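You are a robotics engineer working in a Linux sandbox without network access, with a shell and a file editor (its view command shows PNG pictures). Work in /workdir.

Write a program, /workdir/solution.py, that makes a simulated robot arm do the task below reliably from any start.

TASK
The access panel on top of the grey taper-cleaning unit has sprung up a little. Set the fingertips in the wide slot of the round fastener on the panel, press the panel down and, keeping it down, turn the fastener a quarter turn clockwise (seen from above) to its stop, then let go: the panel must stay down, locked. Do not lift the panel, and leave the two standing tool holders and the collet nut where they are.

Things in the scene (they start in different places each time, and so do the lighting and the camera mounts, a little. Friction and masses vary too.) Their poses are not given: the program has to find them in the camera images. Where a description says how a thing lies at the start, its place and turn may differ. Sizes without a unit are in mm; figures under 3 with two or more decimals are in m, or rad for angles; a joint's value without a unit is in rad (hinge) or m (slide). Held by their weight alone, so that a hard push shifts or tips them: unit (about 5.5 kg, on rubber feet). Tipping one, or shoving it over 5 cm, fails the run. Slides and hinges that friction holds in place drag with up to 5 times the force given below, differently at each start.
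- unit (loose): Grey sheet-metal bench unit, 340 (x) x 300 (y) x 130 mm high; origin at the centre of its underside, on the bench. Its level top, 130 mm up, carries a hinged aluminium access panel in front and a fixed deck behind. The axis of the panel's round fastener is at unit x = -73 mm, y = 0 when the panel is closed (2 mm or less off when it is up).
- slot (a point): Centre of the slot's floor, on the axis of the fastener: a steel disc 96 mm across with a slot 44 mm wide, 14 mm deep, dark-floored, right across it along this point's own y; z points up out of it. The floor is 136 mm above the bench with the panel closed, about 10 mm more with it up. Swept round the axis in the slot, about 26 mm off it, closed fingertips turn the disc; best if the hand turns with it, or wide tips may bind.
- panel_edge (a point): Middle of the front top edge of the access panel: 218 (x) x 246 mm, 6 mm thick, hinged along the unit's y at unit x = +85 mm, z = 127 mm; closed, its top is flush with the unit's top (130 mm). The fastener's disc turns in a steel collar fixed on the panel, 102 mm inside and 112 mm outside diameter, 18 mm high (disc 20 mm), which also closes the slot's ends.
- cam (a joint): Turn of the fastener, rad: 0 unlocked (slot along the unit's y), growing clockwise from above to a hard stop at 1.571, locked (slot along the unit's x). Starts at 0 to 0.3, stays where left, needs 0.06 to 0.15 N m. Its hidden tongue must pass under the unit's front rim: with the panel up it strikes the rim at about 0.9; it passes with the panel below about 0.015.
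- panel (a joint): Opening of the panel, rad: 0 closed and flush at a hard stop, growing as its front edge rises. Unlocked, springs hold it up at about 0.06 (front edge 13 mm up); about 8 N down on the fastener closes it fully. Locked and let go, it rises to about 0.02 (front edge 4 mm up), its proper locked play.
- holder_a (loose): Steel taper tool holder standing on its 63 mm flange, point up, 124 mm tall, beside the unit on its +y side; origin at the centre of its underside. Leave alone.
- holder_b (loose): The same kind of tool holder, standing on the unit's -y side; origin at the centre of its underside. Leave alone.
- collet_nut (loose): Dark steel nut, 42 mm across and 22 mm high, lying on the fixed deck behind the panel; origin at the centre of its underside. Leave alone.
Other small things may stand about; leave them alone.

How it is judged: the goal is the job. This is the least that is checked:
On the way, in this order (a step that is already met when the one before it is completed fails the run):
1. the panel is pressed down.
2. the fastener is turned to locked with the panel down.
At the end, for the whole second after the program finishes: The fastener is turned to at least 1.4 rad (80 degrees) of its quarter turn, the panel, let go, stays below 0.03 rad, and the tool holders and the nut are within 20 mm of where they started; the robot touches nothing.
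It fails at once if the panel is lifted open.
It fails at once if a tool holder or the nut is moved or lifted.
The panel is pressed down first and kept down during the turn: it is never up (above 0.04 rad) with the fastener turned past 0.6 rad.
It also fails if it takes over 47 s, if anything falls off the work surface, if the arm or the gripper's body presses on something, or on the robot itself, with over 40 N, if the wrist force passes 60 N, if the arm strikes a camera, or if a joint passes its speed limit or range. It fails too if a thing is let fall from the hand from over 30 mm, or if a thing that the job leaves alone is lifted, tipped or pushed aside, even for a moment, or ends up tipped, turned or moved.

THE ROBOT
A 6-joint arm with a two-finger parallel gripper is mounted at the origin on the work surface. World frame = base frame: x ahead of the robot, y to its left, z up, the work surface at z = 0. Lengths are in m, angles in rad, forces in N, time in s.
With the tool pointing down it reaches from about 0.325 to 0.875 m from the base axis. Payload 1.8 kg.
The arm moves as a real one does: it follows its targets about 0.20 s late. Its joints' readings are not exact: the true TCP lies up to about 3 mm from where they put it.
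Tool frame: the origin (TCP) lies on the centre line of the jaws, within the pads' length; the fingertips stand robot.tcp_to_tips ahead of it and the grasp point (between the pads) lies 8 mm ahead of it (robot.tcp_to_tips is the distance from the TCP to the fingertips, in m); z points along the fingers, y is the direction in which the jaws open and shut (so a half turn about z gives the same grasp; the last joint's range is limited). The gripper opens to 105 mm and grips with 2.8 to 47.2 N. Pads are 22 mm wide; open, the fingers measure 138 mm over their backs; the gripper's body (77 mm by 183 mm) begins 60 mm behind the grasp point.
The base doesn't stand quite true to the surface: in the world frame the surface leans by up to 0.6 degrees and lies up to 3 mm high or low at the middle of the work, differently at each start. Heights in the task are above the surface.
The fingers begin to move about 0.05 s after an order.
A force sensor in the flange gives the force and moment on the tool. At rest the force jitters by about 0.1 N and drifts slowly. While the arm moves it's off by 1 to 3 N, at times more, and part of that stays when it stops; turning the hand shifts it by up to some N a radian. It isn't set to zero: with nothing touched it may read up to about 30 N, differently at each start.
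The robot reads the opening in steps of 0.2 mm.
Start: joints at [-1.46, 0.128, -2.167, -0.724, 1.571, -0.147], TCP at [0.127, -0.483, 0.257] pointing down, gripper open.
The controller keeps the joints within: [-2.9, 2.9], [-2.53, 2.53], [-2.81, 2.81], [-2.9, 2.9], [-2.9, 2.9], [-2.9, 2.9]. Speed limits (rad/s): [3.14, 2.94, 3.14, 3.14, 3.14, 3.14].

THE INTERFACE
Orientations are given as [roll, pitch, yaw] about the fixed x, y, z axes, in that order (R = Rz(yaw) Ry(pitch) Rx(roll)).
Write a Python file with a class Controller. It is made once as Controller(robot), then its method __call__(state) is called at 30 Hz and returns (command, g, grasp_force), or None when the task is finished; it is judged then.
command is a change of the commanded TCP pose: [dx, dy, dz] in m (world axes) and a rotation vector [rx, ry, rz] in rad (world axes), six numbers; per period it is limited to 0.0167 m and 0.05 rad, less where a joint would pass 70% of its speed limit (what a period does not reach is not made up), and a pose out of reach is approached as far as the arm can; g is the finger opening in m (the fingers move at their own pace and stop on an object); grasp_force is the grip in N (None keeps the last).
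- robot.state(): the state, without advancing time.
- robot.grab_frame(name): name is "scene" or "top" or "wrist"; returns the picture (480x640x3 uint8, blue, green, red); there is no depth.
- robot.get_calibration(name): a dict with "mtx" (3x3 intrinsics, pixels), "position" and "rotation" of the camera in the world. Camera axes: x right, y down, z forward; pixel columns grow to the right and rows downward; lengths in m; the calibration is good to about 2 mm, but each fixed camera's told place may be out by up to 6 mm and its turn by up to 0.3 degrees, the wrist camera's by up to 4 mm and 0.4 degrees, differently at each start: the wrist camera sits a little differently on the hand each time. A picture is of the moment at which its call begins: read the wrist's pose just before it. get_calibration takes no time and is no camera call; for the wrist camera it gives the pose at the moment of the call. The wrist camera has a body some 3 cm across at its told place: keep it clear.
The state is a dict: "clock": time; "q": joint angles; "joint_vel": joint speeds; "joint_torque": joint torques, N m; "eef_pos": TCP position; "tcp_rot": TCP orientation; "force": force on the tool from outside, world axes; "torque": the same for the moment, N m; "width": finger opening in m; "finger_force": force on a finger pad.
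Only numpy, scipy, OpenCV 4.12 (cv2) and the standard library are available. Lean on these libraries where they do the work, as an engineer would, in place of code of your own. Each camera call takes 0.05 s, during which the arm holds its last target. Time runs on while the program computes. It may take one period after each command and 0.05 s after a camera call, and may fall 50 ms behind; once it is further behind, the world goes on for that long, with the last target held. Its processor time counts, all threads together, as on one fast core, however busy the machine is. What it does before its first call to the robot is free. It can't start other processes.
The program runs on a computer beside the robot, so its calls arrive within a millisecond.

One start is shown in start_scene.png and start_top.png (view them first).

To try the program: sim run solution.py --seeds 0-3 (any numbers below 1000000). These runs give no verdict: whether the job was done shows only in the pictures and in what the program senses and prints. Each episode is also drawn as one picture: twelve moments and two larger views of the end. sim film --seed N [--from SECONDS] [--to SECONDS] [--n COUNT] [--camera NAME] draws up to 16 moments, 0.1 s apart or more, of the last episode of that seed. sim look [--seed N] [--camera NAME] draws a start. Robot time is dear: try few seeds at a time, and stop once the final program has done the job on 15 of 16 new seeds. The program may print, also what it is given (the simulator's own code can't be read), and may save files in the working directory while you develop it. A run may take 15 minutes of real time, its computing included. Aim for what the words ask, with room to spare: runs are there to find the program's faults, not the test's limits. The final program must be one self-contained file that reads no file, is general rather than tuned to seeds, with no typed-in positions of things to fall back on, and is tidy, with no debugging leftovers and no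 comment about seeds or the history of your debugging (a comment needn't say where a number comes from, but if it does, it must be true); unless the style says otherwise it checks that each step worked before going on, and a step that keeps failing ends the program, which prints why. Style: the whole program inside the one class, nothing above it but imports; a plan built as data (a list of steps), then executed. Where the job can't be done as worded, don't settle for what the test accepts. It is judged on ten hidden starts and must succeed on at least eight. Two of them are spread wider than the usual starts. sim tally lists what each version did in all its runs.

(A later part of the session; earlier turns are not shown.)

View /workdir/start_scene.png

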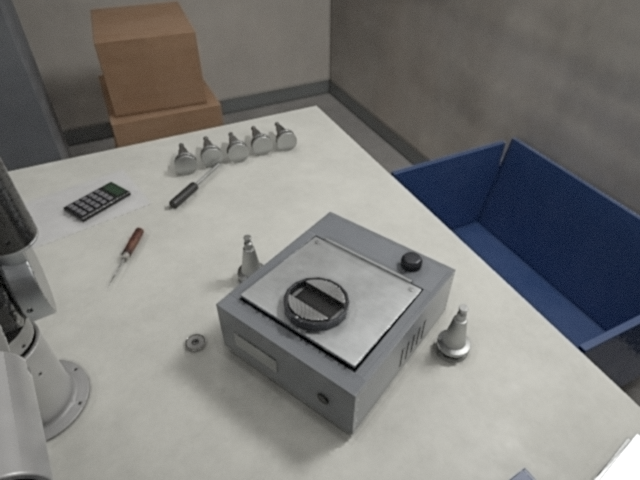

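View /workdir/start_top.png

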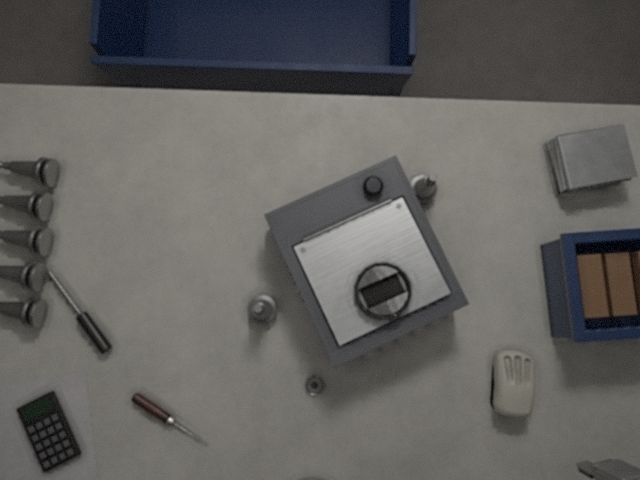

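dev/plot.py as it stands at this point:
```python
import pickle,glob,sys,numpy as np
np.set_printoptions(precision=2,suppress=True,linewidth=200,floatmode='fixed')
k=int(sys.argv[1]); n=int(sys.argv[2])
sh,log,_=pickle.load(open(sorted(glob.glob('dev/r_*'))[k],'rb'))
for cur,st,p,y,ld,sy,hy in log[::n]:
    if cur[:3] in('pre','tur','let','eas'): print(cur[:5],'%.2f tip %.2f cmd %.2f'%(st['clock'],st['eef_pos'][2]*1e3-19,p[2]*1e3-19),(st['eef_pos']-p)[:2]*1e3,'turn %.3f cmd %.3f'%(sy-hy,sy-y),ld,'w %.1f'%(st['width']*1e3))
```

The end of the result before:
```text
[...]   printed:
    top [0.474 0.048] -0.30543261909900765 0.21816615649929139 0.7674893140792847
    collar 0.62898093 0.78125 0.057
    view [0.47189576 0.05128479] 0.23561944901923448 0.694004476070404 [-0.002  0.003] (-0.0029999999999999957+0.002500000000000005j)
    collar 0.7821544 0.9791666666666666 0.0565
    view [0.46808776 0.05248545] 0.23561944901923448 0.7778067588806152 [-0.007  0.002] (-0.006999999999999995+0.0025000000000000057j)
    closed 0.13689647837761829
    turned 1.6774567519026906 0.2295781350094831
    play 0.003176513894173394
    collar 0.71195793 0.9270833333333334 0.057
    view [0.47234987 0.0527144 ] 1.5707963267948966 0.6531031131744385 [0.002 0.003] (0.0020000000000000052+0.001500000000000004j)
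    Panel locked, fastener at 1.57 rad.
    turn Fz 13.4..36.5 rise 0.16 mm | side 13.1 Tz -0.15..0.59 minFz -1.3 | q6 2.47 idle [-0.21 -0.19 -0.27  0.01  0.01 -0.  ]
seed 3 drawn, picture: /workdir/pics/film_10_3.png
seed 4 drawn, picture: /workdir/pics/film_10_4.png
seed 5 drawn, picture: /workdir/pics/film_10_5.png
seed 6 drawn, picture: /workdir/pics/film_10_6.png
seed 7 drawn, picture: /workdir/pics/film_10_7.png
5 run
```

```bash
cd /workdir; python3 dev/plot.py -4 3 | awk '$2>12.8 && $2<18.5'; echo; python3 dev/plot.py -1 3 | awk '$2>13 && $2<20'
```

```text
press 12.82 tip 136.54 cmd 134.30 [ 0.45 -0.66] turn 0.192 cmd 0.192 [-3.42  1.29  4.39  0.37  0.64  0.13] w 52.0
press 12.92 tip 136.12 cmd 133.81 [ 0.53 -0.69] turn 0.192 cmd 0.192 [-2.83  1.34  4.97  0.37  0.57  0.14] w 52.0
press 13.02 tip 135.67 cmd 133.33 [ 0.58 -0.72] turn 0.192 cmd 0.192 [-2.90  1.19  5.32  0.38  0.52  0.14] w 52.0
press 13.12 tip 135.29 cmd 132.86 [ 0.68 -0.76] turn 0.192 cmd 0.192 [-3.50  1.24  5.32  0.39  0.51  0.13] w 52.0
press 13.22 tip 134.89 cmd 132.41 [ 0.75 -0.76] turn 0.192 cmd 0.192 [-2.93  0.68  5.98  0.38  0.49  0.10] w 52.0
press 13.32 tip 134.53 cmd 131.97 [ 0.82 -0.79] turn 0.192 cmd 0.192 [-2.78  0.90  6.33  0.39  0.44  0.11] w 52.0
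press 13.42 tip 134.18 cmd 131.55 [ 0.92 -0.81] turn 0.192 cmd 0.192 [-2.89  0.92  6.16  0.41  0.43  0.11] w 52.0
press 13.52 tip 133.84 cmd 131.13 [ 0.99 -0.84] turn 0.192 cmd 0.192 [-2.66  0.75  6.83  0.41  0.40  0.11] w 52.0
press 13.62 tip 133.51 cmd 130.72 [ 1.08 -0.87] turn 0.192 cmd 0.192 [-2.62  0.88  6.85  0.44  0.40  0.10] w 52.0
press 13.72 tip 133.16 cmd 130.32 [ 1.12 -0.90] turn 0.192 cmd 0.192 [-2.61  0.94  7.00  0.43  0.36  0.11] w 52.0
press 13.82 tip 132.92 cmd 129.97 [ 1.26 -0.94] turn 0.192 cmd 0.192 [-3.30  0.92  9.42  0.54  0.55  0.14] w 52.0
press 13.92 tip 132.82 cmd 129.74 [ 1.53 -1.00] turn 0.192 cmd 0.192 [-5.10  1.55 11.86  0.67  0.80  0.18] w 52.0
press 14.02 tip 132.81 cmd 129.57 [ 1.83 -1.09] turn 0.192 cmd 0.192 [-5.45  1.42 13.16  0.68  0.87  0.19] w 52.0
press 14.12 tip 132.80 cmd 129.44 [ 2.09 -1.14] turn 0.192 cmd 0.192 [-5.48  1.76 14.04  0.72  0.86  0.19] w 52.0
press 14.22 tip 132.77 cmd 129.32 [ 2.26 -1.21] turn 0.192 cmd 0.192 [-5.35  1.59 13.84  0.67  0.72  0.15] w 52.0
press 14.32 tip 132.79 cmd 129.18 [ 2.39 -1.24] turn 0.192 cmd 0.192 [-3.89  0.71 13.53  0.60  0.52  0.12] w 52.0
press 14.42 tip 132.75 cmd 129.03 [ 2.46 -1.26] turn 0.192 cmd 0.192 [-2.91  0.56 13.22  0.54  0.34  0.08] w 52.0
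press 14.52 tip 132.77 cmd 128.86 [ 2.55 -1.28] turn 0.192 cmd 0.192 [-2.37  0.24 12.97  0.52  0.24  0.06] w 52.0
press 14.62 tip 132.76 cmd 128.71 [ 2.63 -1.28] turn 0.192 cmd 0.192 [-2.07  0.65 13.49  0.52  0.24  0.09] w 52.0
press 14.72 tip 132.72 cmd 128.58 [ 2.72 -1.30] turn 0.192 cmd 0.192 [-2.75  0.82 14.25  0.54  0.27  0.06] w 52.0
press 14.82 tip 132.71 cmd 128.48 [ 2.85 -1.32] turn 0.192 cmd 0.192 [-3.13  0.52 14.68  0.58  0.30  0.08] w 52.0
press 14.92 tip 132.71 cmd 128.40 [ 2.98 -1.34] turn 0.192 cmd 0.192 [-2.98  0.19 15.01  0.59  0.29  0.08] w 52.0
press 15.02 tip 132.71 cmd 128.33 [ 3.05 -1.37] turn 0.192 cmd 0.192 [-2.61  0.23 14.98  0.57  0.22  0.06] w 52.0
turn  15.12 tip 132.71 cmd 128.25 [ 3.13 -1.37] turn 0.192 cmd 0.198 [-1.90  0.16 14.88  0.54  0.14  0.04] w 52.0
turn  15.22 tip 132.70 cmd 128.18 [ 3.18 -1.36] turn 0.194 cmd 0.213 [-2.52  0.32 15.82  0.61  0.21  0.08] w 52.0
turn  15.32 tip 132.64 cmd 128.19 [ 3.21 -1.34] turn 0.200 cmd 0.237 [-4.05  1.34 17.58  0.78  0.46  0.18] w 52.0
turn  15.42 tip 132.63 cmd 128.21 [ 3.28 -1.37] turn 0.213 cmd 0.270 [-3.00  1.44 17.55  0.81  0.36  0.20] w 52.0
turn  15.52 tip 132.66 cmd 128.22 [ 3.37 -1.42] turn 0.235 cmd 0.312 [-2.00  1.68 17.20  0.85  0.22  0.19] w 52.0
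turn  15.62 tip 132.63 cmd 128.22 [ 3.39 -1.48] turn 0.265 cmd 0.361 [-1.31  2.60 17.49  0.94  0.06  0.20] w 52.0
turn  15.72 tip 132.65 cmd 128.22 [ 3.41 -1.56] turn 0.304 cmd 0.411 [-0.08  2.89 16.69  1.04 -0.09  0.20] w 52.0
turn  15.82 tip 132.62 cmd 128.22 [ 3.38 -1.67] turn 0.349 cmd 0.461 [-0.27  4.35 16.83  1.23 -0.19  0.23] w 52.0
turn  15.92 tip 132.62 cmd 128.21 [ 3.39 -1.77] turn 0.397 cmd 0.511 [ 0.07  4.69 16.87  1.21 -0.19  0.22] w 52.0
turn  16.02 tip 132.63 cmd 128.20 [ 3.44 -1.58] turn 0.446 cmd 0.561 [-0.90 -0.55 16.03  0.24 -0.04  0.20] w 52.0
turn  16.12 tip 132.63 cmd 128.15 [ 3.48 -1.52] turn 0.496 cmd 0.611 [-0.94  0.23 16.21  0.23 -0.04  0.19] w 52.0
turn  16.22 tip 132.64 cmd 128.12 [ 3.50 -1.45] turn 0.546 cmd 0.661 [-0.16  0.34 16.78  0.20 -0.05  0.19] w 52.0
turn  16.32 tip 132.65 cmd 128.11 [ 3.52 -1.39] turn 0.596 cmd 0.711 [ 0.29  0.65 16.32  0.20 -0.09  0.19] w 52.0
turn  16.42 tip 132.66 cmd 128.07 [ 3.52 -1.36] turn 0.646 cmd 0.761 [-0.13  0.70 16.34  0.19 -0.14  0.19] w 52.0
turn  16.52 tip 132.65 cmd 128.02 [ 3.49 -1.32] turn 0.695 cmd 0.811 [ 1.01  1.05 15.51  0.19 -0.19  0.20] w 52.0
turn  16.62 tip 132.67 cmd 127.95 [ 3.44 -1.30] turn 0.745 cmd 0.861 [ 1.91  1.25 15.49  0.18 -0.28  0.19] w 52.0
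turn  16.72 tip 132.64 cmd 127.88 [ 3.34 -1.27] turn 0.795 cmd 0.911 [ 3.10  0.56 15.21  0.09 -0.35  0.19] w 52.0
turn  16.82 tip 132.66 cmd 127.79 [ 3.25 -1.23] turn 0.845 cmd 0.961 [ 3.39  0.66 14.52  0.07 -0.48  0.20] w 52.0
turn  16.92 tip 132.67 cmd 127.67 [ 3.09 -1.20] turn 0.895 cmd 1.011 [ 4.28  1.22 14.46 -0.00 -0.59  0.20] w 52.0
turn  17.02 tip 132.69 cmd 127.56 [ 2.91 -1.20] turn 0.945 cmd 1.061 [ 6.22 -0.07 13.96 -0.22 -0.79  0.19] w 52.0
turn  17.12 tip 132.67 cmd 127.44 [ 2.67 -1.19] turn 0.996 cmd 1.111 [ 7.45 -0.83 15.49 -0.30 -0.88  0.21] w 52.0
turn  17.22 tip 132.53 cmd 127.57 [ 2.62 -1.23] turn 1.046 cmd 1.161 [ 2.82  1.28 22.39  0.03  0.09  0.21] w 52.0
turn  17.32 tip 132.55 cmd 127.79 [ 2.57 -1.32] turn 1.096 cmd 1.211 [ 3.88  0.22 22.22 -0.11 -0.05  0.21] w 52.0
turn  17.42 tip 132.57 cmd 127.98 [ 2.39 -1.33] turn 1.146 cmd 1.261 [ 5.42 -1.32 21.57 -0.37 -0.35  0.19] w 52.0
turn  17.52 tip 132.57 cmd 128.13 [ 2.15 -1.26] turn 1.196 cmd 1.311 [ 6.77 -1.74 20.45 -0.51 -0.56  0.20] w 52.0
turn  17.62 tip 132.59 cmd 128.29 [ 1.88 -1.18] turn 1.246 cmd 1.361 [ 7.31 -1.99 21.29 -0.49 -0.67  0.18] w 52.0
turn  17.72 tip 132.59 cmd 128.47 [ 1.57 -1.10] turn 1.296 cmd 1.411 [ 7.15 -2.28 21.81 -0.53 -0.65  0.19] w 52.0
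turn  17.82 tip 132.60 cmd 128.65 [ 1.28 -1.00] turn 1.346 cmd 1.461 [ 7.80 -2.44 21.64 -0.54 -0.74  0.20] w 52.0
turn  17.92 tip 132.67 cmd 128.79 [ 1.17 -1.13] turn 1.396 cmd 1.501 [ 3.15 -2.70 20.08 -0.54  0.11  0.19] w 52.0
turn  18.02 tip 132.72 cmd 128.90 [ 1.15 -1.04] turn 1.444 cmd 1.526 [ 1.36 -3.10 19.71 -0.44  0.36  0.18] w 52.0
turn  18.12 tip 132.74 cmd 129.00 [ 1.16 -0.94] turn 1.483 cmd 1.538 [ 0.65 -2.92 19.75 -0.39  0.48  0.17] w 52.0
turn  18.22 tip 132.67 cmd 129.15 [ 1.14 -0.84] turn 1.511 cmd 1.548 [ 0.90 -2.83 21.24 -0.31  0.67  0.18] w 52.0
turn  18.32 tip 132.65 cmd 129.33 [ 1.15 -0.74] turn 1.529 cmd 1.558 [ 0.27 -2.04 21.82 -0.26  0.79  0.19] w 52.0
turn  18.42 tip 132.64 cmd 129.54 [ 1.19 -0.66] turn 1.543 cmd 1.568 [-0.60 -2.19 22.40 -0.21  0.87  0.19] w 52.0

press 13.05 tip 139.09 cmd 136.62 [ 0.88 -0.87] turn 0.236 cmd 0.236 [-3.42 -0.06  6.22  0.11  0.64  0.13] w 52.0
press 13.15 tip 138.74 cmd 136.19 [ 0.98 -0.81] turn 0.236 cmd 0.236 [-3.39 -0.77  6.40 -0.01  0.61  0.11] w 52.0
press 13.25 tip 138.40 cmd 135.78 [ 1.07 -0.75] turn 0.236 cmd 0.236 [-3.11 -0.99  6.56  0.01  0.57  0.10] w 52.0
press 13.35 tip 138.08 cmd 135.37 [ 1.17 -0.71] turn 0.236 cmd 0.236 [-3.02 -0.88  6.91  0.02  0.55  0.10] w 52.0
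press 13.45 tip 137.74 cmd 134.97 [ 1.24 -0.66] turn 0.236 cmd 0.236 [-2.86 -1.16  7.39  0.06  0.50  0.09] w 52.0
press 13.55 tip 137.45 cmd 134.58 [ 1.34 -0.60] turn 0.236 cmd 0.236 [-2.77 -1.01  7.39  0.06  0.46  0.09] w 52.0
press 13.65 tip 137.16 cmd 134.23 [ 1.45 -0.57] turn 0.236 cmd 0.236 [-3.48 -1.11  9.16  0.12  0.60  0.13] w 52.0
press 13.75 tip 137.05 cmd 134.00 [ 1.70 -0.51] turn 0.236 cmd 0.236 [-6.31 -0.60 12.42  0.25  1.03  0.20] w 52.0
press 13.85 tip 137.00 cmd 133.87 [ 2.00 -0.46] turn 0.236 cmd 0.236 [-6.58 -1.19 14.01  0.25  1.13  0.22] w 52.0
press 13.95 tip 136.95 cmd 133.78 [ 2.25 -0.41] turn 0.236 cmd 0.236 [-6.86 -1.40 14.75  0.27  1.07  0.21] w 52.0
press 14.05 tip 136.97 cmd 133.67 [ 2.44 -0.37] turn 0.236 cmd 0.236 [-4.82 -1.22 13.99  0.25  0.82  0.16] w 52.0
press 14.15 tip 136.99 cmd 133.52 [ 2.55 -0.32] turn 0.236 cmd 0.236 [-3.72 -1.20 12.99  0.19  0.53  0.10] w 52.0
press 14.25 tip 137.00 cmd 133.35 [ 2.62 -0.26] turn 0.236 cmd 0.236 [-2.20 -1.34 12.49  0.16  0.33  0.06] w 52.0
press 14.35 tip 136.98 cmd 133.16 [ 2.70 -0.20] turn 0.236 cmd 0.236 [-1.81 -1.67 12.45  0.15  0.24  0.06] w 52.0
press 14.45 tip 136.97 cmd 133.00 [ 2.78 -0.15] turn 0.236 cmd 0.236 [-2.22 -1.28 12.86  0.18  0.29  0.07] w 52.0
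press 14.55 tip 136.93 cmd 132.88 [ 2.90 -0.10] turn 0.236 cmd 0.236 [-2.81 -1.52 14.56  0.17  0.40  0.08] w 52.0
press 14.65 tip 136.92 cmd 132.81 [ 3.02 -0.03] turn 0.236 cmd 0.236 [-3.40 -1.58 15.74  0.18  0.47  0.07] w 52.0
press 14.75 tip 136.90 cmd 132.76 [3.14 0.04] turn 0.236 cmd 0.236 [-3.14 -1.19 15.99  0.18  0.45  0.08] w 52.0
turn  14.85 tip 136.91 cmd 132.70 [3.23 0.08] turn 0.236 cmd 0.239 [-2.55 -1.47 15.24  0.15  0.32  0.06] w 52.0
turn  14.95 tip 136.92 cmd 132.62 [3.28 0.14] turn 0.236 cmd 0.251 [-1.50 -1.53 14.30  0.15  0.18  0.04] w 52.0
turn  15.05 tip 136.90 cmd 132.53 [3.28 0.22] turn 0.239 cmd 0.272 [-1.61 -1.36 15.06  0.17  0.16  0.21] w 52.0
turn  15.15 tip 136.91 cmd 132.45 [3.34 0.26] turn 0.249 cmd 0.302 [-1.17 -0.45 14.75  0.20  0.13  0.22] w 52.0
turn  15.25 tip 136.89 cmd 132.38 [3.37 0.32] turn 0.268 cmd 0.341 [-1.34 -0.19 15.31  0.29  0.16  0.23] w 52.0
turn  15.35 tip 136.89 cmd 132.34 [3.42 0.32] turn 0.295 cmd 0.388 [-1.35  0.18 15.96  0.40  0.19  0.23] w 52.0
turn  15.45 tip 136.89 cmd 132.31 [3.48 0.28] turn 0.332 cmd 0.438 [-1.25  2.62 16.04  0.58  0.21  0.25] w 52.0
turn  15.55 tip 136.88 cmd 132.29 [3.53 0.20] turn 0.375 cmd 0.488 [-0.81  3.17 16.86  0.77  0.17  0.25] w 52.0
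turn  15.65 tip 136.89 cmd 132.26 [3.58 0.07] turn 0.422 cmd 0.538 [-0.61  4.67 16.53  0.98  0.18  0.25] w 52.0
turn  15.75 tip 136.87 cmd 132.23 [ 3.57 -0.13] turn 0.471 cmd 0.588 [ 0.14  6.37 16.15  1.22  0.17  0.25] w 52.0
turn  15.85 tip 136.89 cmd 132.19 [ 3.59 -0.42] turn 0.521 cmd 0.638 [ 1.54  7.56 15.73  1.19 -0.07  0.28] w 52.0
turn  15.95 tip 136.94 cmd 132.08 [ 3.56 -0.72] turn 0.572 cmd 0.688 [ 4.34  3.79 14.26  0.54 -0.58  0.24] w 52.0
turn  16.05 tip 136.92 cmd 131.98 [ 3.44 -0.87] turn 0.622 cmd 0.738 [ 5.15  0.84 15.08  0.01 -0.69  0.23] w 52.0
turn  16.15 tip 136.90 cmd 131.92 [ 3.29 -1.05] turn 0.672 cmd 0.788 [ 6.51  1.23 15.95 -0.13 -0.77  0.24] w 52.0
turn  16.25 tip 136.86 cmd 131.93 [ 3.13 -1.10] turn 0.723 cmd 0.838 [ 5.48  0.09 17.77 -0.35 -0.58  0.24] w 52.0
turn  16.35 tip 136.84 cmd 131.97 [ 2.93 -1.22] turn 0.773 cmd 0.888 [ 5.90 -0.77 18.55 -0.42 -0.56  0.22] w 52.0
turn  16.45 tip 136.83 cmd 132.12 [ 2.70 -1.25] turn 0.823 cmd 0.938 [ 6.71 -0.94 21.07 -0.52 -0.50  0.22] w 52.0
turn  16.55 tip 136.84 cmd 132.29 [ 2.44 -1.31] turn 0.873 cmd 0.988 [ 6.99 -0.93 20.99 -0.58 -0.53  0.22] w 52.0
turn  16.65 tip 136.83 cmd 132.49 [ 2.17 -1.25] turn 0.923 cmd 1.038 [ 6.50 -1.30 22.45 -0.59 -0.43  0.22] w 52.0
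turn  16.75 tip 136.85 cmd 132.72 [ 1.95 -1.19] turn 0.973 cmd 1.088 [ 6.02 -1.77 22.72 -0.59 -0.28  0.23] w 52.0
turn  16.85 tip 136.86 cmd 133.00 [ 1.71 -1.12] turn 1.023 cmd 1.138 [ 5.41 -2.49 24.25 -0.59 -0.16  0.24] w 52.0
turn  16.95 tip 136.85 cmd 133.31 [ 1.51 -1.04] turn 1.073 cmd 1.188 [ 4.46 -1.64 25.30 -0.58 -0.01  0.22] w 52.0
turn  17.05 tip 136.92 cmd 133.64 [ 1.54 -0.96] turn 1.123 cmd 1.238 [ 0.17 -2.43 24.49 -0.66  0.91  0.23] w 52.0
turn  17.15 tip 136.91 cmd 133.97 [ 1.59 -0.84] turn 1.173 cmd 1.288 [-0.99 -3.32 26.28 -0.59  1.11  0.23] w 52.0
turn  17.25 tip 136.81 cmd 134.46 [ 1.68 -0.72] turn 1.222 cmd 1.338 [-2.44 -2.23 29.96 -0.50  1.60  0.23] w 52.0
turn  17.35 tip 136.73 cmd 135.05 [ 1.83 -0.61] turn 1.272 cmd 1.388 [-3.76 -1.74 32.73 -0.37  1.94  0.24] w 52.0
turn  17.45 tip 136.67 cmd 135.73 [ 2.04 -0.53] turn 1.322 cmd 1.438 [-4.59 -1.75 35.49 -0.23  2.22  0.22] w 52.0
turn  17.55 tip 136.66 cmd 136.43 [ 2.16 -0.45] turn 1.372 cmd 1.483 [-2.95 -0.68 34.48 -0.13  1.91  0.22] w 52.0
turn  17.65 tip 136.91 cmd 136.81 [ 1.87 -0.42] turn 1.420 cmd 1.513 [ 4.35 -3.58 22.69 -0.55  0.01  0.23] w 52.0
turn  17.75 tip 137.02 cmd 136.88 [ 1.30 -0.47] turn 1.463 cmd 1.528 [ 6.88 -5.16 17.78 -0.91 -0.61  0.22] w 52.0
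turn  17.85 tip 137.05 cmd 136.81 [ 0.82 -0.32] turn 1.495 cmd 1.538 [ 7.81 -5.93 14.22 -1.10 -0.96  0.23] w 52.0
turn  17.95 tip 137.02 cmd 136.74 [ 0.50 -0.10] turn 1.515 cmd 1.548 [ 6.93 -5.96 15.58 -1.07 -0.74  0.19] w 52.0
turn  18.05 tip 136.99 cmd 136.74 [0.31 0.14] turn 1.530 cmd 1.558 [ 5.54 -5.99 17.36 -1.01 -0.39  0.21] w 52.0
turn  18.15 tip 136.93 cmd 136.76 [0.16 0.39] turn 1.541 cmd 1.568 [ 3.46 -5.46 17.94 -0.91 -0.09  0.22] w 52.0
turn  18.25 tip 136.93 cmd 136.82 [0.08 0.62] turn 1.551 cmd 1.578 [ 2.70 -5.78 18.72 -0.87  0.17  0.20] w 52.0
turn  18.35 tip 136.93 cmd 136.90 [0.04 0.85] turn 1.561 cmd 1.588 [ 1.66 -5.23 19.56 -0.80  0.36  0.21] w 52.0
turn  18.45 tip 136.90 cmd 137.03 [-0.00  1.07] turn 1.571 cmd 1.598 [ 0.73 -5.36 20.26 -0.74  0.56  0.21] w 52.0
turn  18.55 tip 136.84 cmd 137.17 [-0.03  1.27] turn 1.580 cmd 1.608 [ 0.14 -4.99 20.89 -0.69  0.70  0.20] w 52.0
turn  18.65 tip 136.81 cmd 137.36 [-0.02  1.48] turn 1.590 cmd 1.618 [ 0.04 -4.33 21.67 -0.65  0.82  0.21] w 52.0
turn  18.75 tip 136.80 cmd 137.58 [0.00 1.66] turn 1.600 cmd 1.628 [-0.45 -4.75 22.92 -0.59  0.92  0.21] w 52.0
turn  18.85 tip 136.81 cmd 137.82 [-0.00  1.85] turn 1.609 cmd 1.638 [ 0.45 -4.61 22.07 -0.60  0.81  0.21] w 52.0
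turn  18.95 tip 136.96 cmd 137.84 [-0.23  2.02] turn 1.619 cmd 1.648 [ 3.88 -5.88 15.63 -0.91 -0.19  0.23] w 52.0
turn  19.05 tip 136.96 cmd 137.72 [-0.48  2.27] turn 1.628 cmd 1.658 [ 4.26 -6.45 13.47 -1.02 -0.34  0.23] w 52.0
turn  19.15 tip 136.97 cmd 137.60 [-0.64  2.55] turn 1.638 cmd 1.668 [ 4.39 -6.52 14.43 -0.96 -0.22  0.22] w 52.0
turn  19.25 tip 136.98 cmd 137.51 [-0.76  2.79] turn 1.647 cmd 1.678 [ 3.45 -6.19 15.14 -0.91 -0.05  0.23] w 52.0
turn  19.35 tip 136.91 cmd 137.44 [-0.91  2.98] turn 1.656 cmd 1.688 [ 1.51 -7.78 16.01 -1.30  0.32  0.35] w 52.0
turn  19.45 tip 136.88 cmd 137.46 [-0.97  3.11] turn 1.666 cmd 1.698 [-1.12 -9.49 18.12 -1.52  0.92  0.42] w 52.0
turn  19.55 tip 136.83 cmd 137.56 [-0.91  3.32] turn 1.674 cmd 1.708 [ -3.31 -10.79  20.30  -1.79   1.45   0.52] w 52.0
```

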